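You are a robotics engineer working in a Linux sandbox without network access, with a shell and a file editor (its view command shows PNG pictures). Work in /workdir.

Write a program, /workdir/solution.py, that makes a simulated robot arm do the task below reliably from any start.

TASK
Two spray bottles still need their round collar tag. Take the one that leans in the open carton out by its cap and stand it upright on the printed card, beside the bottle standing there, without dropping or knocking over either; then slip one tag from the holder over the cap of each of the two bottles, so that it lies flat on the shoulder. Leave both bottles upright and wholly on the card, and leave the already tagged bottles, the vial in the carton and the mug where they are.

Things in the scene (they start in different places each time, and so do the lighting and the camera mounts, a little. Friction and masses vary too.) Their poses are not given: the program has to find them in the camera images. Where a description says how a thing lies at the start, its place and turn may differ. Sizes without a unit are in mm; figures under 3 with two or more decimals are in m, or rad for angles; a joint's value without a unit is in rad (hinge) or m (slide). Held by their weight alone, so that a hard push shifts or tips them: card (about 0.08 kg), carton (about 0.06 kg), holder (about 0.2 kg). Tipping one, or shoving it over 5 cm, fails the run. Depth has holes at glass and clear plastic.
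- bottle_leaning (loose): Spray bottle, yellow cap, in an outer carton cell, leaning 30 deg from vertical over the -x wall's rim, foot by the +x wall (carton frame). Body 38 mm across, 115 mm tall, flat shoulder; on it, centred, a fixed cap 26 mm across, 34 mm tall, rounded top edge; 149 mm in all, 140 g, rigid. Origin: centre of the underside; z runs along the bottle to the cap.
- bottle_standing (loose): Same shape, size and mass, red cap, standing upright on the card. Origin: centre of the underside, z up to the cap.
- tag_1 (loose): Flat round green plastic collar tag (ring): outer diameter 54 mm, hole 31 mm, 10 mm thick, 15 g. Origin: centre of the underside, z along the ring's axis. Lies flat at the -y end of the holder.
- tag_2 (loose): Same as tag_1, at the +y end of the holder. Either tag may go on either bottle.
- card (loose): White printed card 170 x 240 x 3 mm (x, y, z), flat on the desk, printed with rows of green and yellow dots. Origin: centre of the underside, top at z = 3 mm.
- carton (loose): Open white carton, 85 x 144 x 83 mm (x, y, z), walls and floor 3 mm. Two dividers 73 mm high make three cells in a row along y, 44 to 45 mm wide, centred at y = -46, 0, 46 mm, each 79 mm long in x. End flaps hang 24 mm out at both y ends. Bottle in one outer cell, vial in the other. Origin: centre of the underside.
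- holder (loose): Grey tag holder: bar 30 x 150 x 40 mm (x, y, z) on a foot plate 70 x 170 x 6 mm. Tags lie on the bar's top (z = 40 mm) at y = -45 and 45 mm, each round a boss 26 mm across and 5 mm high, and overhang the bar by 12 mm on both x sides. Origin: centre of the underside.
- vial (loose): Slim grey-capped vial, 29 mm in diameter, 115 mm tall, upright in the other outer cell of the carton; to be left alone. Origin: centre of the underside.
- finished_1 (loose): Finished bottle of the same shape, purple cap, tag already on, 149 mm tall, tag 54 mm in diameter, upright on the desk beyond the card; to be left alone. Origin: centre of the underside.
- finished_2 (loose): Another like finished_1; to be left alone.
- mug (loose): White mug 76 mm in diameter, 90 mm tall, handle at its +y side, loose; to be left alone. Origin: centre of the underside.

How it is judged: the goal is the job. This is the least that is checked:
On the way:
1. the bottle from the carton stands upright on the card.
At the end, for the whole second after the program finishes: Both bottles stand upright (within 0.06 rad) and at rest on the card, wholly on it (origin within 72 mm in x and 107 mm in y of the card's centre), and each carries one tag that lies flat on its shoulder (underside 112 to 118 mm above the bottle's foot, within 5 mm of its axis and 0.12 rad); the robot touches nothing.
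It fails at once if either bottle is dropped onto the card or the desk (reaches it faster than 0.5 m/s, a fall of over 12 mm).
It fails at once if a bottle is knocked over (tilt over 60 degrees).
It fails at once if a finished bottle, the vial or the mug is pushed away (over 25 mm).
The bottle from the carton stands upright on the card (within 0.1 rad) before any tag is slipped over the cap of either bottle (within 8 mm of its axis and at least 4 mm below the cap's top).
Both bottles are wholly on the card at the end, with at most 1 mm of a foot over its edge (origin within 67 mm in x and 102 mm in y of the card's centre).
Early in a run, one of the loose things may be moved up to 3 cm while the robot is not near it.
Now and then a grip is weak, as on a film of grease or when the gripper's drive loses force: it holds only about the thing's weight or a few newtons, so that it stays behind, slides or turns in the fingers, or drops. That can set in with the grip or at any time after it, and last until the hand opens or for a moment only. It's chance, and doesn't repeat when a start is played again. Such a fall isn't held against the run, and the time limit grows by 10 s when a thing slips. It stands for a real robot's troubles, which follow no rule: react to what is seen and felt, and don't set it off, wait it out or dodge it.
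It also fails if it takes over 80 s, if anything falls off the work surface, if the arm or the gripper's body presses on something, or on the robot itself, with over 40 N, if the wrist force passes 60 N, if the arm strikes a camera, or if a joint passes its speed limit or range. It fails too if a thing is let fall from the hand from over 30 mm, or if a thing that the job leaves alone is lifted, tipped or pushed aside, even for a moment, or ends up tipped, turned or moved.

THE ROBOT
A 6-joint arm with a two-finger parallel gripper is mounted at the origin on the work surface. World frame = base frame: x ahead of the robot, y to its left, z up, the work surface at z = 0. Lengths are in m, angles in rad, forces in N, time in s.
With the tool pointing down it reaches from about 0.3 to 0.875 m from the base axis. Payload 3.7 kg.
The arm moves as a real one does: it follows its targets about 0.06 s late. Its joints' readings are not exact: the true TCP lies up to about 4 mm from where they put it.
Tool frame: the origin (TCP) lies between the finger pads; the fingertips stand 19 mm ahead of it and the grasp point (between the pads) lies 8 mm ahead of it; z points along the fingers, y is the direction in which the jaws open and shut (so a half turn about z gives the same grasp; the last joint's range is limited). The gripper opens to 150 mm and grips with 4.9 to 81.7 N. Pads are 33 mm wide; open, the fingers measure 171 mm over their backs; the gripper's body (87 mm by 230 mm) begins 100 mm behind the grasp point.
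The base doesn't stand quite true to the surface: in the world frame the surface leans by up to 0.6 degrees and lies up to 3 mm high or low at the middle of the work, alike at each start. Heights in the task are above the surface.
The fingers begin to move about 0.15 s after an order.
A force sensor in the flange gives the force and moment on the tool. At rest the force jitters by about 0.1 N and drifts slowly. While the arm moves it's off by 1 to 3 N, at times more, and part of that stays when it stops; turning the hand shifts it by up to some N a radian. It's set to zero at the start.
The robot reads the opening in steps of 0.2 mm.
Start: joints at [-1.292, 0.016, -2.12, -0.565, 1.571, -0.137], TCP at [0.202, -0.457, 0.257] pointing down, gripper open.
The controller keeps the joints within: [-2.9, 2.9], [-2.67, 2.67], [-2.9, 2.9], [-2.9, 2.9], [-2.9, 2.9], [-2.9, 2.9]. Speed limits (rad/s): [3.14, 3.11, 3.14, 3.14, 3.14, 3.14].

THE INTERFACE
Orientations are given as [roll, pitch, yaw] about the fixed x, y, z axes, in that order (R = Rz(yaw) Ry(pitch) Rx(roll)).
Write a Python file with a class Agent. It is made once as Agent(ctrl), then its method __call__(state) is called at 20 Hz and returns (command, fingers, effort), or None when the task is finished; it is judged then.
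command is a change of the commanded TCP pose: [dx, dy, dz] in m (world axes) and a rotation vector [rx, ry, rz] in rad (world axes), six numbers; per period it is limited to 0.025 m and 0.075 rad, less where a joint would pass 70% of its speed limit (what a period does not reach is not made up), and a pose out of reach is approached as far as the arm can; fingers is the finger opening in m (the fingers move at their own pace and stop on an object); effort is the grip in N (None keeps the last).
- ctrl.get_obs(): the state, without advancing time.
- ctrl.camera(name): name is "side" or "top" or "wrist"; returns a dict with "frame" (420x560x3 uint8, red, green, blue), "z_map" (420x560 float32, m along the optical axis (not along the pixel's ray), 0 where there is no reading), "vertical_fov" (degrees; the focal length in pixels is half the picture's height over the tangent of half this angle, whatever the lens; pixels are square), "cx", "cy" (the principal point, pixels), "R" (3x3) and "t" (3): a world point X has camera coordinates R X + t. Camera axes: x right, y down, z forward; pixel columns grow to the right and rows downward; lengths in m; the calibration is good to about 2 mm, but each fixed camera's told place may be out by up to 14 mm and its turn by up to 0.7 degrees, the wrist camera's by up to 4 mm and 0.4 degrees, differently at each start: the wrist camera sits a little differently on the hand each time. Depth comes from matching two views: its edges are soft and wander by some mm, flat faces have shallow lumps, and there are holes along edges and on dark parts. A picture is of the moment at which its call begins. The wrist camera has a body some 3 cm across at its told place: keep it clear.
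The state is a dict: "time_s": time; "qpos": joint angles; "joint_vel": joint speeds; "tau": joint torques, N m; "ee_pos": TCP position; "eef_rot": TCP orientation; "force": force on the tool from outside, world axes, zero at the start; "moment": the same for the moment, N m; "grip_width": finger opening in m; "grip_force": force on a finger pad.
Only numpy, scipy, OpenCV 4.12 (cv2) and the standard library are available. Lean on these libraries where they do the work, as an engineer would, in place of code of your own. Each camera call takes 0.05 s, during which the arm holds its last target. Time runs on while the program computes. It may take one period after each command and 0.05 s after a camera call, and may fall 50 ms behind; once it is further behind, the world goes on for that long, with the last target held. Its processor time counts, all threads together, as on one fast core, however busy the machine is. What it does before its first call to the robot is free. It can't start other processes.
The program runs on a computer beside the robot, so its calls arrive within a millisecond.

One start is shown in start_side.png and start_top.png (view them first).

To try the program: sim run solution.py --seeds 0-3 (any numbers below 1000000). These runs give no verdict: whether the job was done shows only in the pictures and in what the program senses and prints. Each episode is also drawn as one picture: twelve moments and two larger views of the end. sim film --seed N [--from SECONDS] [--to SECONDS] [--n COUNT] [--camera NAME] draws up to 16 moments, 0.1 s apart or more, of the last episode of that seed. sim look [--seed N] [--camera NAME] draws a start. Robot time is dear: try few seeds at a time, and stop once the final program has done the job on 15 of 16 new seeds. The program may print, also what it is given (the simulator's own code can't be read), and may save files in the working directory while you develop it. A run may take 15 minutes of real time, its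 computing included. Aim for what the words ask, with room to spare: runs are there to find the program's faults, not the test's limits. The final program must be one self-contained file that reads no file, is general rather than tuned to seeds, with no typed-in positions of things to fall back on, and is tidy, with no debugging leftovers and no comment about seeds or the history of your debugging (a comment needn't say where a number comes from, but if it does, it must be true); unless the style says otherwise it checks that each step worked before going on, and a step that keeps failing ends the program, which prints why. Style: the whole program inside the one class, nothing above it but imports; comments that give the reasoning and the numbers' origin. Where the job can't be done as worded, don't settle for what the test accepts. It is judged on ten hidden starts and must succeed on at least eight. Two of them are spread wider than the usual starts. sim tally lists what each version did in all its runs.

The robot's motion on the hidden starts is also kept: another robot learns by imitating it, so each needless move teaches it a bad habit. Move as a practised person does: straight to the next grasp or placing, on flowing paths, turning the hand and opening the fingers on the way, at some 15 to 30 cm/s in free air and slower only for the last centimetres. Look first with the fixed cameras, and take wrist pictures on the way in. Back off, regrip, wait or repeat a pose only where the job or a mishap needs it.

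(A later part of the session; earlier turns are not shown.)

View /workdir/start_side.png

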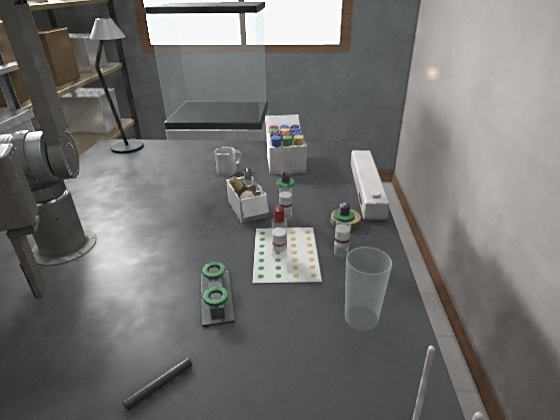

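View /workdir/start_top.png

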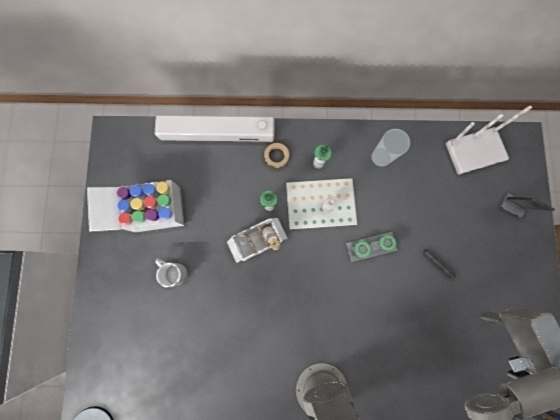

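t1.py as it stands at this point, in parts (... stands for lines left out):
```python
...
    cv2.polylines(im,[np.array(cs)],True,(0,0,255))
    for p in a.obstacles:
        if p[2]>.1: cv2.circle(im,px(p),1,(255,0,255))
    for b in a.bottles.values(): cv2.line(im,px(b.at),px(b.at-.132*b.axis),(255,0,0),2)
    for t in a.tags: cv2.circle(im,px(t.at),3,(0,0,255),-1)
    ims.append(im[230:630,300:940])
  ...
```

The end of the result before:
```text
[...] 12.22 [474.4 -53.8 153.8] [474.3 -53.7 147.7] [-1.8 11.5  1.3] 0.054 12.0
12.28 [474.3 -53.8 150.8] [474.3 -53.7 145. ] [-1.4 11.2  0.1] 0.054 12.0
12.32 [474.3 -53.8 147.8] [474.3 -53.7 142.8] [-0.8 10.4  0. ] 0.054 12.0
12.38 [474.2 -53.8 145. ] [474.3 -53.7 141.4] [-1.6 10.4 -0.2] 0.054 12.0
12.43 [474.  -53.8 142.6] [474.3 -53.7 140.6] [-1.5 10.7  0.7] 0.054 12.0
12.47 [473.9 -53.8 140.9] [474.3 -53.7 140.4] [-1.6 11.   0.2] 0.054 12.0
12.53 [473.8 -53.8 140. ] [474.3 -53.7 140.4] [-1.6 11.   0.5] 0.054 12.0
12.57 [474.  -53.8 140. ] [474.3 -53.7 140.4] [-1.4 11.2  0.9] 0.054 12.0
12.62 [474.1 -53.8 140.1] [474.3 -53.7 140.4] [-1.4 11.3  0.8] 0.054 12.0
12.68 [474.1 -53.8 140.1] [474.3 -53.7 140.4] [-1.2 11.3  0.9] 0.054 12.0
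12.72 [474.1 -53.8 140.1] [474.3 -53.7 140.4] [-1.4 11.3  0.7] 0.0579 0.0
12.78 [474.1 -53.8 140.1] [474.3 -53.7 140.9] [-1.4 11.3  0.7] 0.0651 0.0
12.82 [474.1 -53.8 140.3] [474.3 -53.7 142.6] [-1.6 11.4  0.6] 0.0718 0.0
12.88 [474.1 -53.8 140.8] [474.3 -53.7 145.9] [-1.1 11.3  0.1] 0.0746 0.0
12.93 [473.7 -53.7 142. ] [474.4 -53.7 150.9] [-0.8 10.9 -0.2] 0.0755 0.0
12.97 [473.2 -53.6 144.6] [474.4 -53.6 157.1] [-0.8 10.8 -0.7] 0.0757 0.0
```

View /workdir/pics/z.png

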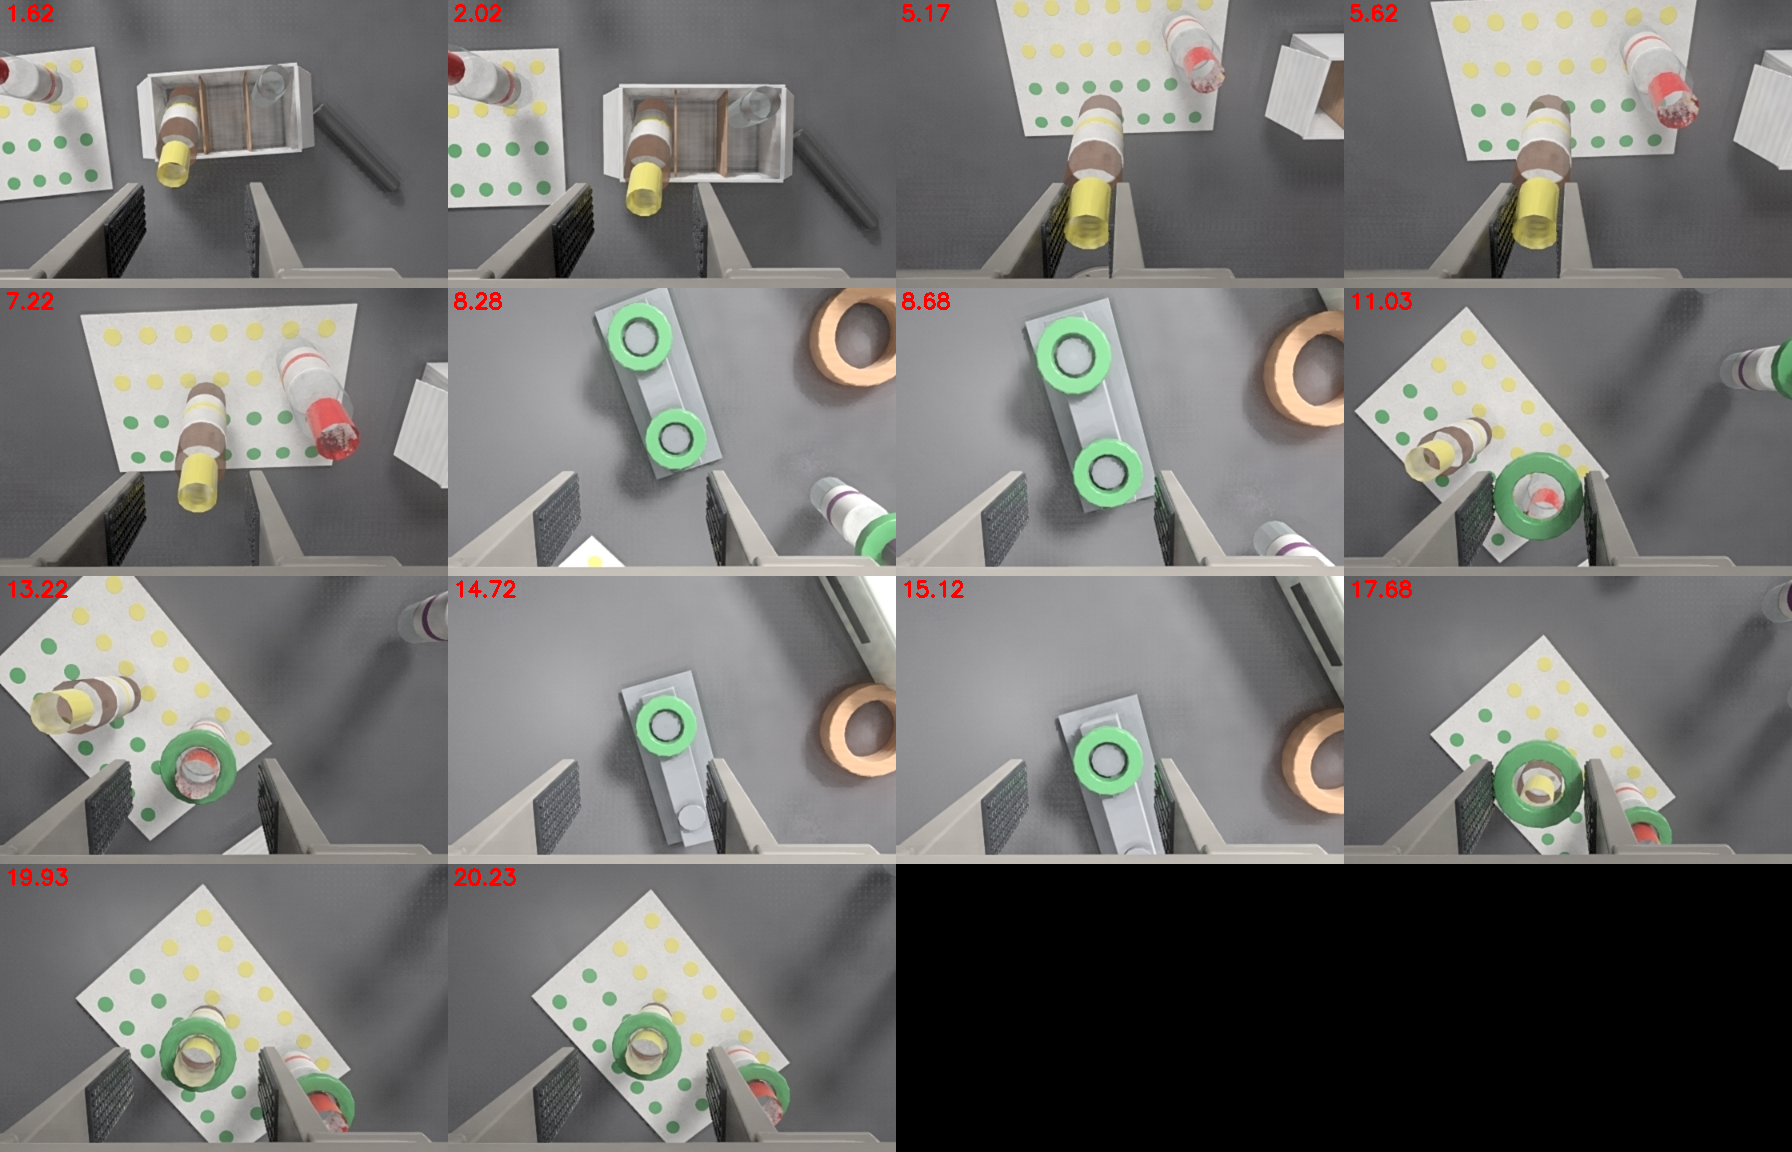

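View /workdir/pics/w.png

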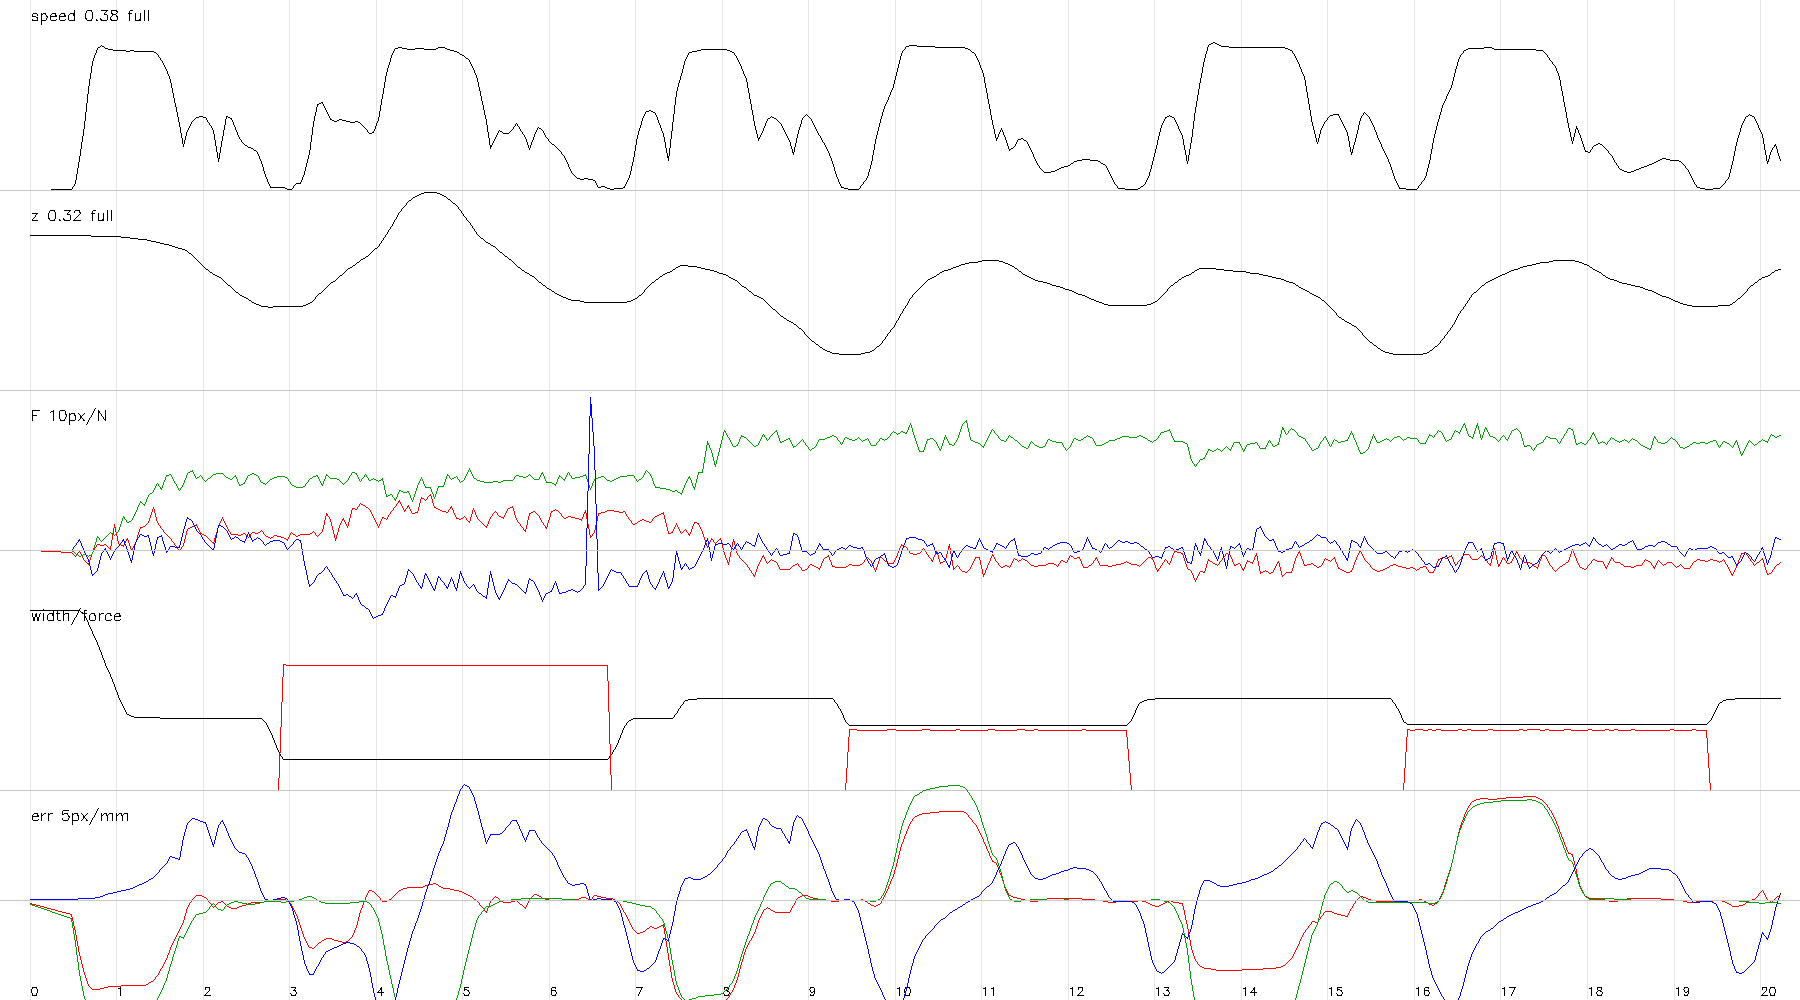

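```bash
cd /workdir; cp solution.py v1.py; cat > patch1.py <<'E'
s=open('v1.py').read()
def between(a,b,new):
    global s
    i=s.index(a); j=s.index(b,i); s=s[:i]+new+s[j:]
def rep(a,b):
    global s
    assert s.count(a)==1,(a,s.count(a)); s=s.replace(a,b)

rep('''    axis (`at`: the middle of the cap, or of the tag) and the direction of that `axis`.
''','''    axis (`at`: the middle of the cap, or of the tag) and the direction of that `axis`; a grip
    is the same in the tool frame. A bottle is `sure` once the wrist camera has seen it at rest,
    and `lost` from when it is gripped until it is seen at rest again.
''')
rep("TRIES = 4","TRIES = 5")
rep("25.0, 12.0","20.0, 12.0")
between("    def job(self):","    # ------------------------------------------------------------------ motion",'''    def job(self):
        self.hold_here()
        try:
            yield from self.attempt("survey the desk", self.survey, self.tick)
            yield from self.attempt("stand the bottles on the card", self.stand_bottles, self.back_off)
            yield from self.attempt("tag the bottles", self.tag_bottles, self.back_off)
        except RuntimeError as reason:
            print(f"Giving up: {reason}")
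        self.held_width = None
        yield from self.settle()

    def attempt(self, name, step, recover):
        """Runs a step; after a mishap, recovers and takes the step up where it stands."""
        for tries in range(self.TRIES):
            try:
                if tries:
                    yield from recover()
                yield from step()
                return
            except self.Mishap as mishap:
                self.held_width = None
                reason = mishap
                print(f"{self.state['time_s']:.1f} s, trying to {name}: {reason}")
        raise RuntimeError(f"could not {name}: {reason}")

    def survey(self):
        wrist = self.look("wrist")
        self.calibrate_wrist(wrist)
        top, side = self.look("top"), self.look("side")
        # The wrist camera's told turn is the best of the three, so it counts double.
        normals = [self.desk_plane(view)[0] for view in (wrist, wrist, top, side)]
        self.normal = self.unit(np.sum(normals, axis=0))
        top, side = self.levelled(top), self.levelled(side)
        self.card = self.find_card(top)
        self.bottles = [self.find_leaning_bottle(top, side), self.find_standing_bottle(top)]
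        self.tags = self.find_loose_tags(top)
        if len(self.tags) != 2:
            raise self.Mishap(f"{len(self.tags)} loose tags are in sight, not two")
        self.note_obstacles(top)
        yield from ()

    def stand_bottles(self):
        """The yellow bottle, and then the red one too should it have come off its place."""
        for bottle in self.bottles:
            if bottle.lost or (not bottle.sure and bottle.axis[2] > 0.99):
                yield from self.locate_bottle(bottle)
            if not self.stands_well(bottle):
                grip = yield from self.pick_bottle(bottle)
                yield from self.place_bottle(bottle, grip)

    def tag_bottles(self):
        if len(self.tags) < len(self.bare()):
            yield from self.locate_tags()
        yield from self.stand_bottles()
        while self.bare():
            tag = min(self.tags, key=lambda t: self.apart(t.at, self.lead))
            # The far bottle first, so that the hand need not cross a finished one later.
            bottle = max(self.bare(), key=lambda b: self.apart(b.at, tag.at))
            grip = yield from self.pick_tag(tag)
            yield from self.place_tag(bottle, grip)

    def bare(self):
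        return [bottle for bottle in self.bottles if not bottle.tagged]

    def others(self, bottle):
        return [other for other in self.bottles if other is not bottle]

    # ------------------------------------------------------------------ after a mishap

    def back_off(self):
        """Stops, opens the empty hand and raises it far enough to see what lies below."""
        self.lead = self.sent
        yield from self.release(self.TAG_OPENING)
        clear = self.lead.copy()
        clear[2] += np.clip(0.26 - clear[2], 0, 0.09)
        yield from self.follow([clear], self.NEAR, finish=True)

    def look_down_on(self, place):
        """A wrist picture of a place from above, the fingers wide apart and out of the way."""
        self.opening = 0.12
        reach = np.linalg.norm(place[:2])
        point = np.r_[place[:2] * np.clip(reach, 0.36, 0.8) / reach, 0.25]
        turn = Rotation.from_euler("xz", [np.pi, np.arctan2(place[1], place[0])])
        pose = self.pose(point, turn)
        # The hand keeps its yaw if it can: the picture is as good.
        kept = np.r_[pose[:5], self.lead[5]]
        yield from self.travel(kept if self.reachable(kept) else pose, arrive=self.NEAR)
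        yield from self.settle()
        return self.look("wrist")

    def locate_bottle(self, bottle):
        """Looks below the hand, then wherever a fixed camera shows the colour of the cap."""
        if self.spot_bottle(self.look("wrist"), bottle):
            return
        views = [self.levelled(self.look(name)) for name in ("top", "side")]
        caps = [cap for view in views for cap in self.cap_colour_clusters(view, bottle.colour, 6)
                if self.apart(cap, bottle.at) < 0.4 and (cap[2] < 0.11 or self.apart(cap, bottle.at) < 0.15)]
        places = sorted(caps, key=lambda cap: self.apart(cap, bottle.at))[:3]
        visited = []
        for place in [*places, bottle.at]:
            if all(self.apart(place, other) > 0.06 for other in visited):
                visited.append(place)
                view = yield from self.look_down_on(place)
                if self.spot_bottle(view, bottle):
                    return
        raise self.Mishap(f"the {bottle.colour} bottle is not in sight")

    def locate_tags(self):
        """Finds a tag that got away; if the arm hides it, looks again with the arm drawn in."""
        for drawn_in in (False, True):
            if drawn_in:
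                yield from self.look_down_on(0.5 * self.lead[:3])
            wrist = self.look("wrist")
            for bottle in self.bare():
                bottle.tagged = self.tag_is_seated(wrist, bottle)
            for name in ("wrist", "top", "side"):
                if len(self.tags) >= len(self.bare()):
                    return
                view = wrist if name == "wrist" else self.levelled(self.look(name))
                self.tags += [tag for tag in self.find_loose_tags(view)
                              if all(self.apart(tag.at, known.at) > 0.04 for known in self.tags)]
        if len(self.tags) < len(self.bare()):
            # It may have dropped into place on a bottle, out of the wrist camera's sight.
            yield from self.look_down_on(np.mean([bottle.at for bottle in self.bare()], axis=0))
            raise self.Mishap("a tag is not in sight")

    # ------------------------------------------------------------------ bottles

    def pick_bottle(self, bottle):
        """Takes a bottle by its cap and lifts it upright. Returns the grip."""
        self.opening = self.BOTTLE_OPENING
        slant, flip = self.choose_bottle_grasp(bottle)
        yield from self.travel(self.backed(self.bottle_grasp(bottle, slant, flip), 0.09), arrive=self.NEAR)
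        view = self.look("wrist")
        bottle.lost = True
        self.refine_bottle(view, bottle, search=True)
        self.note_obstacles(view)
        yield from self.follow([self.backed(self.bottle_grasp(bottle, slant, flip), 0.04)], self.NEAR)
        self.refine_bottle(self.look("wrist"), bottle)
        yield from self.grasp(self.bottle_grasp(bottle, slant, flip), 0.028, 2 * self.CAP_RADIUS, self.BOTTLE_GRIP)
        self.update_map()
        self.obstacles = self.obstacles_without(bottle)

        grip = self.in_tool(bottle, self.lead)
        yield from self.follow(self.righting_path(bottle, grip, self.lead), self.NEAR)
        return grip

    def bottle_grasp(self, bottle, slant, flip):
        """Hand pose on the cap, standing `slant` steeper than the bottle, jaws across its lean."""
        lean = np.arccos(np.clip(bottle.axis[2], -1, 1))
        if lean > 0.03:
            turn = Rotation.from_euler("xyz", [np.pi, slant - lean, np.arctan2(-bottle.axis[1], -bottle.axis[0])])
        else:
            turn = Rotation.from_euler("xz", [np.pi, np.arctan2(bottle.at[1], bottle.at[0])])
        turn = turn * Rotation.from_euler("z", flip)
        # With the grasp point (8 mm ahead of the TCP) on the cap's middle, the fingertips stay
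        # 6 mm off the shoulder; a slanted pad's corner reaches further, so it grips higher.
        point = bottle.at + bottle.axis * 0.004 * np.sin(slant) - turn.apply([0, 0, 0.008])
        corners = turn.apply([[x, 0, self.FINGERTIP] for x in (-self.PAD_HALF_WIDTH, self.PAD_HALF_WIDTH)])
        # On a lying bottle the fingertips stay 2 mm above what it lies on.
        point[2] = max(point[2], min(bottle.at[2] - self.BODY_RADIUS, 0.01) + 0.002 - corners[:, 2].min())
        return self.pose(point, turn)

    def choose_bottle_grasp(self, bottle):
        """In line with the bottle if arm and room allow, else as little steeper as will do."""
        things = self.surroundings(self.obstacles_without(bottle), bottle)
        things = things[self.apart(things, bottle.at) < 0.4]
        options = []
        for slant in np.radians([0, 8, 15, 22, 30, 40, 50, 60, 70, 80]):
            if options and min(options)[0] < slant + 0.5:
                break
            for flip in (0, np.pi):
                grasp = self.bottle_grasp(bottle, slant, flip)
                # Tipped further than this, the hand's body would touch the desk.
                if np.linalg.norm(grasp[3:5]) > np.radians(52) or not self.reachable(grasp):
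                    continue
                path = self.righting_path(bottle, self.in_tool(bottle, grasp), grasp)
                if all(self.reachable(pose) for pose in (self.backed(grasp, 0.09), *path)):
                    room = min(self.hand_gaps(pose, things).min(initial=1) for pose in (grasp, path[1], path[3]))
                    if room > 0:
                        cost = slant + 0.3 * abs(grasp[5] - self.lead[5]) + 50 * max(0, 0.03 - room)
                        options.append((cost, slant, flip))
        if not options:
            raise RuntimeError(f"the hand cannot get at the {bottle.colour} bottle")
        return min(options)[1:]

    def righting_path(self, bottle, grip, grasp):
        """Poses that stand the bottle up as its foot rises, so that it never rubs on the rim."""
        foot = bottle.at - self.CAP_MIDDLE * bottle.axis
        # From 30 degrees the foot moves 20 mm after the cap, to the middle of the carton's cell.
        shift = np.array([0.04 * bottle.axis[0], 0.04 * bottle.axis[1], 0.06])
        swing = self.swing(bottle.axis, self.normal).as_rotvec()
        path = []
        for part in (0.25, 0.5, 0.75, 1.0):
            turn = Rotation.from_rotvec(part * swing)
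            cap = foot + part * shift + self.CAP_MIDDLE * turn.apply(bottle.axis)
            path.append(self.carrying(grip, cap, turn * self.rotation(grasp), grasp[5]))
        return path

    def place_bottle(self, bottle, grip):
        spot, yaw = self.choose_spot(bottle, grip)
        # The foot, 72 mm up by now, must be over the carton's rim before it moves sideways.
        yield from self.follow([self.lead + [0, 0, 0.025, 0, 0, 0]], self.NEAR)
        yield from self.travel(self.standing_pose(grip, spot, yaw, 0.085), arrive=self.NEAR, load=bottle)

        view = self.look("wrist")
        self.refine_card(view)
        for other in self.others(bottle):
            self.refine_upright(view, other, reach=0.05)
        yield from self.tick()
        grip = self.held_bottle(view, grip)
        spot, yaw = self.choose_spot(bottle, grip, (spot, yaw))
        yield from self.follow([self.standing_pose(grip, spot, yaw, 0.035)], self.NEAR)
        grip = self.held_bottle(self.look("wrist"), grip)
        # The last 7 mm are slow, and go on past the card's measured top until it is felt.
        path = [self.standing_pose(grip, spot, yaw, gap) for gap in (0.007, -0.004)]
        yield from self.follow(path, [self.CLOSE, self.TOUCH], guard=self.CONTACT, finish=True)
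        if self.lead[2] - path[0][2] > 0.002:
            # Stopped early, by the card or by a jolt of the sensor: feel again before letting go.
            yield from self.follow(path[1:], self.TOUCH, guard=self.CONTACT, finish=True)
        bottle.at, bottle.axis = np.r_[spot, self.card.top] + self.CAP_MIDDLE * self.normal, self.normal
        yield from self.release(self.BOTTLE_OPENING)
        self.update_map()

        yield from self.follow([self.backed(self.lead, 0.065)], self.NEAR)
        view = self.look("wrist")
        if not self.refine_upright(view, bottle, reach=0.015):
            raise self.Mishap(f"the {bottle.colour} bottle is not standing where it was put")
        for other in self.others(bottle):
            self.refine_upright(view, other, reach=0.015 if other.sure else 0.05)

    def standing_pose(self, grip, spot, yaw, gap):
        """Hand pose that holds the bottle upright with its foot `gap` above a spot of the card."""
        cap = np.r_[spot, self.card.top + gap] + self.CAP_MIDDLE * self.normal
        return self.carrying(grip, cap, self.upright_turn(grip, yaw), yaw)

    def choose_spot(self, bottle, grip, earlier=None):
        """A spot well inside the card, 9 cm from the other bottle: room for a finger and a tag."""
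        grid = np.mgrid[-0.045:0.046:0.005, -0.08:0.081:0.005].reshape(2, -1).T
        spots = self.card.centre + grid @ self.turn_2d(self.card.yaw).T
        cost = 0.3 * np.abs(grid[:, 0]) + 0.1 * np.abs(grid[:, 1])
        for other in self.others(bottle):
            gap = self.apart(spots, other.at)
            cost += 10 * np.maximum(0, 0.09 - gap) + 0.5 * gap
        # The side from which the hand comes is better, and a spot once chosen is kept if it will do.
        cost += self.apart(spots, earlier[0]) if earlier else 0.15 * self.apart(spots, self.lead)
        near = self.obstacles[self.on_card(self.obstacles, 0.03) & (self.obstacles[:, 2] > 0.03)]
        cost += 5 * np.maximum(0, 0.06 - self.apart(spots[:, None], near).min(1, initial=1))
        spot = spots[np.argmin(cost)]
        yaw = self.choose_yaw(lambda yaw: self.standing_pose(grip, spot, yaw, 0), earlier[1] if earlier else self.lead[5],
                              bottle, self.BOTTLE_OPENING)
        return spot, yaw

    def choose_yaw(self, pose_at, start, bottle, opening):
        """The least turn from `start` at which the hand can let go at a bottle's top."""
        things = self.surroundings(self.obstacles, bottle)
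        best = (0, None)
        for yaw in start + np.radians(sorted(range(-270, 271, 18), key=abs)):
            pose = pose_at(yaw)
            if self.reachable(pose) and self.reachable(pose + [0, 0, 0.085, 0, 0, 0]):
                room = min(self.hand_gaps(pose, things).min(), self.finger_gaps(pose, things, opening).min())
                if room > 0.01:
                    return yaw
                best = max(best, (room, yaw), key=lambda option: option[0])
        if best[1] is None:
            raise RuntimeError(f"there is no room for the hand at the {bottle.colour} bottle's place")
        return best[1]

    def stands_well(self, bottle):
        """Upright, the whole foot on the card with 3 mm to spare, and room for both tags."""
        foot = bottle.at - self.CAP_MIDDLE * bottle.axis
        return (bottle.axis[2] > 0.995 and self.on_card(foot, -self.BODY_RADIUS - 0.003)
                and all(self.apart(bottle.at, other.at) > 0.065 for other in self.others(bottle)))

    # ------------------------------------------------------------------ tags

    def pick_tag(self, tag):
        """Takes a tag by its rim and lifts it clear. Returns the grip."""
        self.opening = self.TAG_OPENING
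        yaw, slant = self.choose_tag_grasp(tag)
        yield from self.travel(self.backed(self.tag_grasp(tag, yaw, slant), 0.09), arrive=self.NEAR)
        self.tags = [other for other in self.tags if other is not tag]
        expected = tag.at
        seen = self.refine_tag(self.look("wrist"), tag, reach=0.05)
        if not seen or self.apart(tag.at, expected) > 0.02 or tag.bar is None:
            # Not on the holder as expected: the grasp is chosen again and checked from nearer.
            yaw, slant = self.choose_tag_grasp(tag)
            yield from self.follow([self.backed(self.tag_grasp(tag, yaw, slant), 0.06)], self.NEAR, finish=not seen)
            if not self.refine_tag(self.look("wrist"), tag, reach=0.015 if seen else 0.05):
                raise self.Mishap("the tag is not where it was seen")
        yield from self.grasp(self.tag_grasp(tag, yaw, slant), 0.022, 2 * self.TAG_RADIUS, self.TAG_GRIP)
        grip = self.in_tool(tag, self.lead)
        yield from self.follow([self.lead + np.r_[0.035 * tag.axis, 0, 0, 0]], self.NEAR)
        return grip

    def tag_grasp(self, tag, yaw, slant):
        """Hand pose on the tag's rim, the fingertips 1.5 mm short of whatever it lies on."""
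        turn = self.swing(self.UP, tag.axis) * Rotation.from_euler("xyz", [np.pi, slant, yaw])
        # A slanted pad reaches the rim only near its low corner, so the tag is taken there.
        x = 0.009 * np.sign(slant)
        depth = self.TAG_THICK / 2 - 0.0015 - (self.PAD_HALF_WIDTH - abs(x)) * abs(np.sin(slant))
        return self.pose(tag.at - turn.apply([x, 0, self.FINGERTIP - depth / np.cos(slant)]), turn, yaw)

    def choose_tag_grasp(self, tag):
        """The least turn that keeps the hand clear, best with the jaws across the holder's bar.

        The hand slants only where it must, as for a tag that has fallen beside a bottle.
        """
        things = self.surroundings(self.obstacles)
        distance = self.apart(things, tag.at)
        things = things[(distance < 0.25) & (distance > 0.035) & (things[:, 2] > tag.at[2] + 0.015)]
        options = []
        for slant in np.radians([0, 12, -12, 24, -24]):
            for yaw in self.lead[5] + np.radians(np.arange(-120, 121, 10)):
                grasp = self.tag_grasp(tag, yaw, slant)
                if self.reachable(grasp):
                    room = min(self.hand_gaps(grasp, things).min(initial=1),
                               2 * self.finger_gaps(grasp, things, self.TAG_OPENING).min(initial=1))
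                    skew = 0 if tag.bar is None else abs(np.sin(yaw - tag.bar))
                    cost = 150 * max(0, 0.03 - room) + 3 * max(0, skew - 0.3) + 0.5 * abs(yaw - self.lead[5])
                    options.append((cost + 3 * abs(slant), room, yaw, slant))
            if options and slant <= 0 and min(options)[1] > 0.015:
                break
        if not options or min(options)[1] < 0:
            raise RuntimeError("the hand cannot get at a tag")
        return min(options)[2:]

    def place_tag(self, bottle, grip):
        cap = self.CAP_TOP - self.SHOULDER
        yaw = self.choose_yaw(lambda yaw: self.collar_pose(grip, bottle, yaw, 0), self.lead[5], bottle, self.TAG_OPENING)
        yield from self.travel(self.collar_pose(grip, bottle, yaw, cap + 0.04), arrive=self.NEAR)
        view = self.look("wrist")
        self.refine_upright(view, bottle, reach=0.005, within=0.003)
        for _ in range(self.TRIES):
            grip = self.held_tag(view, grip)
            # Lined up 12 mm above the cap, slowest while the cap's edge enters the hole.
            path = [self.collar_pose(grip, bottle, yaw, height) for height in (cap + 0.012, cap - 0.006, 0.001)]
            turned = np.linalg.norm(path[0][3:] - self.lead[3:]) > 0.15
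            yield from self.follow(path[:1], self.CLOSE, finish=turned)
            yield from self.follow(path[1:], [0.7 * self.SLOW, self.SLOW], guard=self.CONTACT, finish=True)
            if self.lead[2] - path[-1][2] < 0.008:
                break
            print(f"{self.state['time_s']:.1f} s: the tag caught on the {bottle.colour} bottle's cap")
            # Up and 35 mm back, from where the tag does not hide the cap.
            hover = self.collar_pose(grip, bottle, yaw, cap + 0.025)
            aside = hover - np.r_[self.rotation(hover).apply([0.035, 0, 0]), 0, 0, 0]
            yield from self.follow([hover, aside], self.CLOSE, finish=True)
            view = self.look("wrist")
            if not self.refine_upright(view, bottle, reach=0.03):
                raise RuntimeError(f"the {bottle.colour} bottle is no longer standing")
        else:
            raise RuntimeError(f"the tag does not go over the {bottle.colour} bottle's cap")
        yield from self.release(self.TAG_OPENING)

        yield from self.follow([self.backed(self.lead, 0.06)], self.NEAR)
        bottle.tagged = self.tag_is_seated(self.look("wrist"), bottle)
        if not bottle.tagged:
            raise self.Mishap("the tag does not lie on the shoulder")

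    def collar_pose(self, grip, bottle, yaw, height):
        """Hand pose that holds the tag level on the bottle's axis, `height` above the shoulder."""
        return self.carrying(grip, self.seat(bottle) + height * self.normal, self.upright_turn(grip, yaw), yaw)

    def seat(self, bottle):
        """The middle of a tag that lies on the bottle's shoulder."""
        return bottle.at + (self.SHOULDER - self.CAP_MIDDLE + self.TAG_THICK / 2) * self.normal

''')
rep("    FAST, NEAR, SLOW, TOUCH = 0.28, 0.14, 0.06, 0.025  # m/s\n","    FAST, NEAR, CLOSE, SLOW, TOUCH = 0.28, 0.15, 0.09, 0.06, 0.022  # m/s\n")
rep("    CONTACT = 4.0","    BOTTLE_OPENING, TAG_OPENING = 0.060, 0.076  # 17 and 11 mm free on each side\n    CONTACT = 4.0")
rep("self.bottles = {}","self.bottles = []")
rep("self.held_width - 0.008","self.held_width - 0.005")
between("        things = self.all_obstacles(load.bottle","        for crest",'''        things = self.surroundings(self.obstacles, load)
        things = things[self.apart(things, (start + goal) / 2) < self.apart(start, goal) / 2 + 0.06]
        # The lowest points: the fingertips, or the foot of a bottle in the hand.
        hang = self.FINGERTIP + (self.CAP_MIDDLE if load else 0)
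''')
rep("near = np.linalg.norm(away[:, None, :2] - things[:, :2], axis=2) < 0.055","near = self.apart(away[:, None], things) < 0.055")
between("        for crest","        remaining =",'''        path = start + ease * (goal - start)
        # The fingers take up 45 mm round the TCP. Right over its ends the path is known to be free.
        needed = np.where(self.apart(path[:, None], things) < 0.055, things[:, 2], 0).max(1, initial=0) + 0.015 + hang
        needed[(self.apart(path, start) < 0.02) | (self.apart(path, goal) < 0.02)] = 0
        highest = max(start[2], goal[2])
        for crest in highest + np.arange(0, 0.2, 0.01):
            # A cubic Bezier curve whose inner control points lie over its ends.
            path[:, 2:3] = (1 - part) ** 3 * start[2] + 3 * part * (1 - part) * crest + part ** 3 * goal[2]
            if np.all(path[:, 2] >= needed - 0.015):
                break
        # Where no arch is high enough, something stands close to an end: rise or sink steeply there.
        path[:, 2] = np.maximum(path[:, 2], ndimage.maximum_filter1d(needed, 3) * (needed > 0))
''')
between("    def close(self","    def release",'''    def grasp(self, pose, depth, width, effort):
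        """Slides the open fingers `depth` along their length round a thing, and closes on it."""
        yield from self.follow([self.backed(pose, depth), pose], [self.NEAR, self.CLOSE], guard=2 * self.CONTACT)
        yield from self.tick()
        # The fingers start 0.15 s late, as the hand arrives. They aim only 12 mm inside the
        # thing, so that after a slip they do not go on to pinch whatever is below.
        self.opening, self.effort = width - 0.012, effort
        before = self.state["grip_width"]
        for _ in range(20):
            yield from self.tick()
            now = self.state["grip_width"]
            if now < width - 0.006:
                raise self.Mishap("the fingers closed on nothing")
            if now < width + 0.004 and before - now < 0.0005:
                self.held_width = now
                return
            before = now
        raise self.Mishap("the fingers closed on something too wide")

''')
rep('''            if self.state["grip_width"] > width + 0.004:''','''            if self.state["grip_width"] > min(width + 0.004, opening - 0.002):''')
between("    def in_tool(","    def carrying",'''    def in_tool(self, thing, pose):
        """The grip on a thing just taken; the jaws centre it and square it up."""
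        back = self.rotation(pose).inv()
        at, axis = back.apply([thing.at - pose[:3], thing.axis]) * [1, 0, 1]
        return SimpleNamespace(at=at, axis=self.unit(axis))

''')
between("    def reachable(","    def on_card",'''    def forearm_end(self, q):
        """Where the fourth joint is."""
        out = self.UPPER_ARM * np.sin(q[1]) + self.FOREARM * np.sin(q[1] - q[2])
        height = self.BASE + self.UPPER_ARM * np.cos(q[1]) + self.FOREARM * np.cos(q[1] - q[2])
        return np.r_[self.turn_2d(q[0]) @ [out, self.OFFSET], height]

    def reachable(self, pose):
        """Inside the joint ranges with 0.25 rad to spare, not singular, the forearm off the desk."""
        q = self.joints(pose)
        return bool(np.all(np.abs(q) < [2.65, 2.4, 2.65, 2.65, 2.65, 2.65]) and q[2] < -0.25 and q[4] > 0.4
                    and self.forearm_end(q)[2] > 0.13)

    def box_gaps(self, pose, points, centre_y, half_x, half_y, front):
        """Distances from points to a pair of tool-frame boxes that extend backwards from `front`."""
        x, y, z = ((points - pose[:3]) @ self.rotation(pose).as_matrix()).T
        out = np.array([np.abs(x) - half_x, np.abs(np.abs(y) - centre_y) - half_y, z - front])
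        return np.linalg.norm(np.maximum(out, 0), axis=0) + np.minimum(out.max(0), 0)

    def hand_gaps(self, pose, points):
        """Distances from points to the gripper's body, its camera and the forearm's end."""
        camera = pose[:3] + self.rotation(pose).apply(self.camera_in_tool[1])
        balls = (camera, 0.025), (self.forearm_end(self.joints(pose)), 0.08)
        return np.nanmin([self.box_gaps(pose, points, 0, *self.PALM_HALF, -self.PALM_BACK),
                          *(np.linalg.norm(points - centre, axis=1) - radius for centre, radius in balls)], axis=0)

    def finger_gaps(self, pose, points, opening):
        half = self.FINGER_THICK / 2
        return self.box_gaps(pose, points, opening / 2 + half, self.PAD_HALF_WIDTH, half, self.FINGERTIP)

''')
between("    def obstacles_without(","    # ------------------------------------------------------------------ pictures",'''    def obstacles_without(self, bottle):
        """The map without the points that belong to this bottle."""
        offset = self.obstacles - bottle.at
        along = np.clip(offset @ bottle.axis, -self.CAP_MIDDLE, self.CAP_TOP - self.CAP_MIDDLE)
        return self.obstacles[np.linalg.norm(offset - along[:, None] * bottle.axis, axis=1) > 0.035]

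    def surroundings(self, points, but=None):
        """Map points and the outlines of the two bottles, whose caps the top camera hardly sees."""
        angles = np.arange(12) * np.pi / 6
        circle = np.c_[np.cos(angles), np.sin(angles), np.zeros(12)]
        parts = [points]
        for bottle in self.others(but):
            ring = self.swing(self.UP, bottle.axis).apply(circle)
            collar = self.TAG_RADIUS if bottle.tagged else self.BODY_RADIUS
            for height, radius in ((0.02, self.BODY_RADIUS), (0.07, self.BODY_RADIUS), (0.12, collar), (self.CAP_TOP, self.CAP_RADIUS)):
                parts.append(bottle.at + (height - self.CAP_MIDDLE) * bottle.axis + radius * ring)
            if not bottle.sure and bottle.axis[2] > 0.99:
                # It may have been moved by 3 cm since it was seen.
                parts.append(parts[-1] + 0.03 * ring)
        return np.vstack(parts)

''')
between("    def clusters(","    def find_standing_bottle",'''    def clusters(self, points, least):
        """Centres of the groups of points that touch on a 1 cm grid."""
        if not len(points):
            return []
        cells = np.floor(points[:, :2] / 0.01).astype(int)
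        cells = tuple((cells - cells.min(0)).T)
        grid = np.zeros([index.max() + 1 for index in cells], bool)
        grid[cells] = True
        labels = ndimage.label(grid, np.ones((3, 3)))[0][cells]
        return [self.middle(points[labels == k]) for k in np.flatnonzero(np.bincount(labels) >= least)]

    @staticmethod
    def middle(points):
        return np.percentile(points, [10, 90], axis=0).mean(0).astype(float)

    def cap_colour_clusters(self, view, colour, least):
        """Patches of a cap's colour within reach; the card's dots are too flat to count."""
        points = view.points[view.valid & self.coloured(view.rgb, colour)]
        keep = (points[:, 2] > 0.014) & (points[:, 2] < 0.17) & (np.linalg.norm(points[:, :2], axis=1) < 0.9)
        return self.clusters(points[keep], least)

    def find_leaning_bottle(self, top, side):
        """The yellow cap that has a carton's outline beside it, which also tells the lean."""
        yellow = np.vstack([view.points[view.valid & self.coloured(view.rgb, "yellow")] for view in (top, side)])
        # The foot's middle is 12.5 mm up: the carton's floor and half the tilted foot.
        height = 0.0125 + self.CAP_MIDDLE * np.cos(self.LEAN)
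        yellow = yellow[(np.abs(yellow[:, 2] - height) < 0.03) & (np.linalg.norm(yellow[:, :2], axis=1) < 0.9)]
        cloud = top.points[top.valid & (top.points[..., 2] > 0.035) & (top.points[..., 2] < self.CARTON_HEIGHT + 0.012)]
        # The cap lies some 64 mm from the carton's middle; the flaps lengthen the outline.
        shift = np.hypot(*np.meshgrid(*[np.linspace(-0.2, 0.2, 81)] * 2))
        bias = np.where(np.abs(shift - 0.064) < 0.03, 0, -1).astype(np.float32)
        size = self.CARTON_SIZE[0] + 0.005, self.CARTON_SIZE[1] + 0.035
        found = []
        for cap in self.clusters(yellow, 8):
            near = cloud[np.abs(cloud[:, :2] - cap[:2]).max(1) < 0.2]
            columns, rows = np.round((near[:, :2] - cap[:2]) / 0.005).astype(int).T + 40
            walls = np.zeros((81, 81), np.float32)
            walls[rows, columns] = 1
            walls = cv2.morphologyEx(walls, cv2.MORPH_CLOSE, cv2.getStructuringElement(cv2.MORPH_ELLIPSE, (13, 13)))
            found.append((*self.match_rectangle(walls, 0.005, size, np.radians(np.arange(-90, 90, 4)), 0.02, bias), cap))
        score, offset, yaw, cap = max(found, key=lambda match: match[0], default=(0, 0, 0, 0))
        # The carton scores about 0.3, the box of pens with its yellow caps under 0.2.
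        if score < 0.2:
            raise self.Mishap("the bottle in the carton is not in sight")
        lean = self.turn_2d(yaw)[:, 0]
        lean = -lean * np.sign(lean @ offset)
        return self.new_bottle("yellow", np.r_[cap[:2], height], np.r_[lean * np.sin(self.LEAN), np.cos(self.LEAN)])

    @staticmethod
    def new_bottle(colour, at, axis):
        return SimpleNamespace(colour=colour, at=at, axis=axis, tagged=False, sure=False, lost=False)

''')
rep('''SimpleNamespace(colour="red", at=np.r_[centre[:2], self.CARD_THICK + self.CAP_MIDDLE], axis=self.normal, tagged=False)''','''self.new_bottle("red", np.r_[centre[:2], self.CARD_THICK + self.CAP_MIDDLE], self.normal)''')
between("    def green_patches(","    # ------------------------------------------------------------------ measuring",'''    def find_loose_tags(self, view):
        """Green patches of about a tag's area (15 cm^2): low ones, or on top of a bare bottle."""
        _, labels, stats, middles = cv2.connectedComponentsWithStats(self.coloured(view.rgb, "green").astype(np.uint8))
        tags = []
        for k, (column, row, width, height, pixels) in enumerate(stats):
            part = np.s_[row:row + height, column:column + width]
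            if k == 0 or pixels < 25 or (mine := (labels[part] == k) & view.valid[part]).sum() < 10:
                continue
            area = pixels * (np.median(view.depth[part][mine]) / view.lens[0, 0]) ** 2
            top = np.percentile(view.points[part][mine][:, 2], 70)
            at = self.on_plane(view, middles[k:k + 1], top * self.UP, self.UP)[0] - self.TAG_THICK / 2 * self.UP
            perched = at[2] > self.CAP_MIDDLE + 0.005 and any(self.apart(at, bottle.at) < 0.03 for bottle in self.bare())
            if 0.0006 < area < 0.0035 and (-0.015 < at[2] < 0.095 or perched) and np.linalg.norm(at[:2]) < 0.95:
                tags.append(SimpleNamespace(at=at, axis=self.normal, bar=None))
        # Two tags 90 mm apart lie on the holder and show the direction of its bar.
        if len(tags) == 2 and abs(self.apart(tags[0].at, tags[1].at) - 0.09) < 0.01:
            tags[0].bar = tags[1].bar = np.arctan2(*(tags[1].at - tags[0].at)[1::-1])
        return tags

    def note_obstacles(self, view):
        """Adds what stands on the desk off the card to the map, one point to a 12 mm cube."""
        step = 3 if view.name == "wrist" else 1
        points, valid = view.points[::step, ::step], view.valid[::step, ::step]
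        arm = valid & (points[..., 2] > 0.19)
        if view.name == "wrist":
            arm |= valid & (view.depth[::step, ::step] < 0.23)
        arm = cv2.dilate(arm.astype(np.uint8), np.ones((7, 7))) > 0
        solid = valid & ~arm & (points[..., 2] > 0.02)
        found = [points[solid]]
        if view.name == "top":
            # A tag at shoulder height has a cap above it, which the depth picture smooths away.
            collars = points[solid & self.coloured(view.rgb, "green") & (points[..., 2] > 0.11)]
            found.append(collars * [1, 1, 0] + self.CAP_TOP * self.UP)
            # A wide hole in the depth is glass; the tumbler measures about 0.17 m in side pictures.
            glass = cv2.morphologyEx((~valid & ~arm).astype(np.uint8), cv2.MORPH_OPEN, np.ones((13, 13)))
            found.append(self.on_plane(view, np.argwhere(glass)[::3, ::-1], 0.17 * self.UP, self.UP))
        found = np.vstack(found)
        reach = np.linalg.norm(found[:, :2], axis=1)
        found = self.thinned(found[(reach > 0.2) & (reach < 1.0) & ~self.on_card(found, 0)])
        own = (self.hand_gaps(self.sent, found) < 0.03) | (self.finger_gaps(self.sent, found, view.opening) < 0.025)
        self.obstacles = self.thinned(np.vstack([self.obstacles, found[~own]]))

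    @staticmethod
    def thinned(points):
        points = points[np.argsort(-points[:, 2])]
        return points[np.unique(np.round(points / 0.012) @ [1e6, 1e3, 1], return_index=True)[1]]

    def update_map(self):
        """A glance from above while the fingers work, in case something has been moved."""
        top = self.levelled(self.look("top"))
        self.note_obstacles(top)
        tags = self.find_loose_tags(top)
        if len(self.tags) == len(tags) == 2 and tags[0].bar is not None:
            self.tags = tags

''')
rep("at = np.r_[(np.percentile(cap[:, :2], 10, axis=0) + np.percentile(cap[:, :2], 90, axis=0)) / 2, at[2]]","at = np.r_[self.middle(cap)[:2], at[2]]")
between("    def held_bottle(","        if len(points) < 100:",'''    def spot_bottle(self, view, bottle):
        """Looks for a bottle in the whole picture, lying any way. True if it is found."""
        if not bottle.lost and self.refine_upright(view, bottle, reach=0.05):
            return True
        tilts, headings = np.meshgrid(np.radians([0, 15, 30, 45, 60, 75, 90, 105]), np.radians(np.arange(0, 360, 10)))
        axes = np.dstack([np.sin(tilts) * np.cos(headings), np.sin(tilts) * np.sin(headings), np.cos(tilts)]).reshape(-1, 3)
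        fits = []
        for cap in sorted(self.cap_colour_clusters(view, bottle.colour, 100), key=lambda c: self.apart(c, bottle.at))[:3]:
            points, rgb = self.points_near(view, cap, 0.12)
            tinted = self.coloured(rgb[None], bottle.colour)[0] & (np.linalg.norm(points - cap, axis=1) < 0.03)
            tube, points = points[tinted], points[points[:, 2] > self.card.top + 0.007]
            if len(tube) < 50:
                continue
            # The camera sees the cap's near side, some 5 mm short of its axis.
            cap = self.middle(tube) + 0.005 * self.unit(cap - view.eye)
            # The foot cannot be under the desk.
            possible = axes[cap[2] - self.CAP_MIDDLE * axes[:, 2] > -0.015]
            few = points[::len(points) // 600 + 1]
            votes = np.array([np.maximum(0, 0.006 - self.bottle_misfit(few, cap, axis)).sum() for axis in possible])
            for _ in range(4):
                axis = possible[np.argmax(votes)]
                votes[possible @ axis > np.cos(0.45)] = 0
                at, axis, support = self.fit_bottle(points, cap, axis, np.eye(3), self.across(axis))
                # Both the cap and the label must be there: a wall or a pen's cap fits only one.
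                on_label = (self.bottle_misfit(points, at, axis) < 0.0015) & ((points - at) @ axis < -0.03)
                on_cap = self.bottle_misfit(tube, at, axis) < 0.0025
                if on_cap.mean() > 0.4 and on_label.sum() > 100 and np.linalg.norm(at - cap) < 0.015:
                    fits.append((support * on_cap.mean(), at, axis))
        if fits:
            _, bottle.at, bottle.axis = max(fits, key=lambda fit: fit[0])
            bottle.sure, bottle.lost = True, False
            if bottle.axis[2] > 0.99:
                self.refine_upright(view, bottle, reach=0.005)
        return bool(fits)

    def held_bottle(self, view, grip):
        """The grip as it is now: the bottle may have slid or turned between the pads."""
        points, _ = self.points_near(view, view.hand_at + view.hand_turn @ (grip.at - 0.04 * grip.axis), 0.1)
        points = (points - view.hand_at) @ view.hand_turn
        few = points[::len(points) // 200 + 1]
        slides = np.outer(np.arange(0, 0.03, 0.005), -grip.axis)
        axes = Rotation.from_rotvec(np.outer(np.radians(np.arange(-60, 61, 6)), [0, 1, 0])).apply(grip.axis)
        votes = [np.maximum(0, 0.005 - self.bottle_misfit(few - slides[:, None], grip.at, axis)).sum(1) for axis in axes]
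        turn, slide = np.unravel_index(np.argmax(votes), np.shape(votes))
        at, axis, support = self.fit_bottle(points, grip.at + slides[slide], axes[turn], [[1, 0, 0], [0, 0, 1]],
                                            np.cross([0, 1, 0], axes[turn]), (0.008, 0.005))
        # The fingers' width tells whether it is still held; a poor picture changes nothing.
        return SimpleNamespace(at=at, axis=axis) if support > 300 else grip

    def refine_upright(self, view, bottle, reach, within=1.0):
        """Looks for a standing bottle within `reach` of its known place. True if it is there.

        A half-hidden bottle can be misread, so a result further off than `within` is dropped.
        """
        points, rgb = self.points_near(view, bottle.at - 0.03 * self.normal, 0.065 + reach)
''')
rep('''        if support < 300 or abs(at[2] - start[2]) > 0.006:
            return False
        bottle.at, bottle.axis = at, self.normal
''','''        if support < 300 or abs(at[2] - start[2]) > 0.006 or self.apart(at, start) > within:
            return False
        bottle.at, bottle.axis, bottle.sure, bottle.lost = at, self.normal, True, False
''')
rep('''        across = self.swing(self.UP, bottle.axis).as_matrix().T[:2]
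        at, axis, support = self.fit_bottle(points, at, bottle.axis, np.eye(3), across)''','''        points = points[points[:, 2] > self.card.top + 0.007]
        at, axis, support = self.fit_bottle(points, at, bottle.axis, np.eye(3), self.across(bottle.axis))''')
rep("across = self.swing(self.UP, axis).as_matrix().T[:2]","across = self.across(axis)")
rep('''    @staticmethod
    def rotation(pose):''','''    def across(self, axis):
        """Two directions square to an axis."""
        return self.swing(self.UP, axis).as_matrix().T[:2]

    @staticmethod
    def rotation(pose):''')
between("    def held_tag(","        return bool(seen and abs",'''    def held_tag(self, view, grip):
        """The grip as it is now. The fingers' width tells whether the tag is still held."""
        seen = self.measure_tag(view, view.hand_at + view.hand_turn @ grip.at, 0.015)
        if seen is None:
            return grip
        axis = self.unit(seen.axis @ view.hand_turn * [1, 0, 1])
        return SimpleNamespace(at=(seen.at - view.hand_at) @ view.hand_turn,
                               axis=axis if axis @ grip.axis < np.cos(0.05) else grip.axis)

    def tag_is_seated(self, view, bottle):
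        seat = self.seat(bottle)
        seen = self.measure_tag(view, seat, 0.015)
''')
rep("    HOLDER_HEIGHT = 0.040\n","")
open('solution.py','w').write(s)
E
python3 patch1.py
sed -i "s/fmt(a\[2\])+' -> '+fmt(r)+f' sup/fmt(a[1])+' -> '+fmt(r)+f' sup/; s/wrap('choose_tag_yaw'.*/wrap('choose_tag_grasp',lambda a,r:f\"{np.degrees(r)} bar {a[0].bar}\"); wrap('spot_bottle',lambda a,r:f'{r} '+fmt(a[1])); wrap('choose_yaw',lambda a,r:f'{np.degrees(r):.0f}'); wrap('find_loose_tags',lambda a,r:a[0].name+str([fmt(t) for t in r]))/" devtail.py
sed -i "s/a.bottles\['yellow'\]/a.bottles[0]/; s/a.bottles\['red'\]/a.bottles[1]/; s/a.bottles.values()/a.bottles/" t1.py t2.py
cat > t3.py <<'E'
from t1 import *
import copy
from types import SimpleNamespace as N
np.set_printoptions(precision=3,suppress=True,linewidth=200)
def T(f):
    t=time.process_time()
    try: r=f()
    except RuntimeError as e: r=repr(e)
    return r,round(time.process_time()-t,3)
log,shots,ev=pickle.load(open('rec/r0.pkl','rb'))
_,pics=pickle.load(open('ex.pkl','rb'))
a=boot(load(1))
print('map',T(a.update_map),T(lambda:a.choose_bottle_grasp(a.bottles[0])))
for c,st in [pics[n] for n in ('cap15','cap7','st28','st19')]+[(c,st) for n,st,c in shots if n=='wrist' and 1<st['time_s']<8]:
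    a.ctrl.d={'wrist':c}; a.state=st; v=a.look('wrist')
    for b in a.bottles:
        b=copy.deepcopy(b); b.lost=True
        print(round(st['time_s'],1),b.colour,T(lambda:a.spot_bottle(v,b)),b.at,b.axis)
# planner coverage for fallen bottles and tags
for k in (1,3,5):
    a=boot(load(k)); a.bottles[1].sure=True
    for t in a.tags: print('tag',T(lambda:a.choose_tag_grasp(t)))
    for p in ([.45,-.1],[.6,.12],[.42,.15]):
        out=[]
        for h in range(0,360,45):
            b=a.bottles[0]; b.axis=np.array([np.cos(np.radians(h)),np.sin(np.radians(h)),0]); b.at=np.r_[p,.019]+.06*b.axis
            try:
                sl,fl=a.choose_bottle_grasp(b); g=a.bottle_grasp(b,sl,fl); grip=a.in_tool(b,g); l0=a.lead; a.lead=a.righting_path(b,grip,g)[-1]
                try: sp,yaw=a.choose_spot(b,grip); out.append(f"{np.degrees(sl):.0f}/{np.degrees(yaw-a.lead[5]):.0f}")
                except RuntimeError: out.append(f'{np.degrees(sl):.0f}/noplace')
                a.lead=l0
            except RuntimeError: out.append('X')
        print(k,p,out)
    r=a.bottles[1].at; a.bottles[0].at=r+[0,.09,0]; a.bottles[0].axis=a.normal; a.bottles[0].sure=True
    for h in range(0,360,90):
        t=N(at=np.r_[r[:2]+.048*np.array([np.cos(np.radians(h+20)),np.sin(np.radians(h+20))]),.008],axis=a.normal,bar=None); print(' fallen',h,T(lambda:np.degrees(a.choose_tag_grasp(t))))
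E
OMP_NUM_THREADS=1 python3 t3.py
```

```text
map (None, 0.018) ((np.float64(0.3839724354387525), 0), 0.006)
2.8 yellow (True, 0.086) [ 0.397 -0.216  0.121] [-0.234 -0.378  0.896]
2.8 red (True, 0.096) [ 0.475 -0.052  0.136] [0.006 0.006 1.   ]
3.9 yellow (True, 0.107) [ 0.394 -0.211  0.128] [-0.392 -0.284  0.875]
3.9 red (True, 0.095) [ 0.475 -0.053  0.136] [0.006 0.006 1.   ]
5.9 yellow (True, 0.162) [ 0.394 -0.21   0.128] [-0.175 -0.306  0.936]
5.9 red (False, 0.002) [ 0.471 -0.048  0.135] [0.006 0.006 1.   ]
7.0 yellow (True, 0.165) [ 0.398 -0.213  0.126] [-0.235 -0.327  0.915]
7.0 red (False, 0.096) [ 0.471 -0.048  0.135] [0.006 0.006 1.   ]
1.6 yellow (True, 0.17) [ 0.394 -0.21   0.129] [-0.509 -0.018  0.861]
1.6 red (False, 0.078) [ 0.471 -0.048  0.135] [0.006 0.006 1.   ]
2.0 yellow (True, 0.191) [ 0.395 -0.211  0.129] [-0.504 -0.029  0.863]
2.0 red (True, 0.084) [ 0.476 -0.056  0.117] [-0.139  0.207  0.968]
5.2 yellow (True, 0.084) [0.435 0.022 0.163] [-0.472  0.527  0.707]
5.2 red (True, 0.106) [ 0.474 -0.053  0.136] [0.006 0.006 1.   ]
5.6 yellow (True, 0.096) [0.435 0.026 0.116] [-0.393  0.777  0.492]
5.6 red (True, 0.107) [ 0.474 -0.053  0.136] [0.006 0.006 1.   ]
7.2 yellow (True, 0.117) [0.426 0.029 0.137] [0.006 0.006 1.   ]
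7.2 red (True, 0.111) [ 0.474 -0.053  0.137] [0.006 0.006 1.   ]
tag ((np.float64(-1.6786074276457867), np.float64(0.0)), 0.01)
tag ((np.float64(-1.6786074276457867), np.float64(0.0)), 0.01)
1 [0.45, -0.1] ['X', '50/36', '40/0', 'X', 'X', 'X', 'X', 'X']
1 [0.6, 0.12] ['X', '60/-126', '50/0', '50/0', 'X', 'X', 'X', 'X']
1 [0.42, 0.15] ['X', 'X', '40/0', 'X', 'X', 'X', '80/0', 'X']
 fallen 0 (array([ 3.823, 24.   ]), 0.053)
 fallen 90 ("RuntimeError('the hand cannot get at a tag')", 0.046)
 fallen 180 ("RuntimeError('the hand cannot get at a tag')", 0.043)
 fallen 270 (array([-46.177,  24.   ]), 0.053)
tag ((np.float64(-1.504066361280863), np.float64(0.0)), 0.01)
tag ((np.float64(-1.504066361280863), np.float64(0.0)), 0.01)
3 [0.45, -0.1] ['X', '40/0', '40/0', 'X', 'X', 'X', '60/0', 'X']
3 [0.6, 0.12] ['X', '50/0', '40/0', '50/0', 'X', 'X', '80/-18', '70/-54']
3 [0.42, 0.15] ['X', 'X', '40/0', 'X', 'X', 'X', '60/0', '50/0']
 fallen 0 (array([-6.177, 12.   ]), 0.052)
 fallen 90 ("RuntimeError('the hand cannot get at a tag')", 0.054)
 fallen 180 (array([ 13.823, -24.   ]), 0.053)
 fallen 270 (array([-76.177,  24.   ]), 0.052)
tag ((np.float64(-1.5040400551525035), np.float64(0.0)), 0.01)
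tag ((np.float64(-1.5040400551525035), np.float64(0.0)), 0.01)
5 [0.45, -0.1] ['X', '60/0', '40/0', 'X', 'X', 'X', '50/0', 'X']
5 [0.6, 0.12] ['X', '50/0', 'X', 'X', 'X', '50/0', '40/0', 'X']
5 [0.42, 0.15] ['X', 'X', 'X', 'X', 'X', 'X', '40/0', '60/90']
 fallen 0 (array([-16.175,  24.   ]), 0.051)
 fallen 90 ("RuntimeError('the hand cannot get at a tag')", 0.05)
 fallen 180 (array([ 13.825, -24.   ]), 0.05)
 fallen 270 (array([-36.175,  24.   ]), 0.051)
```

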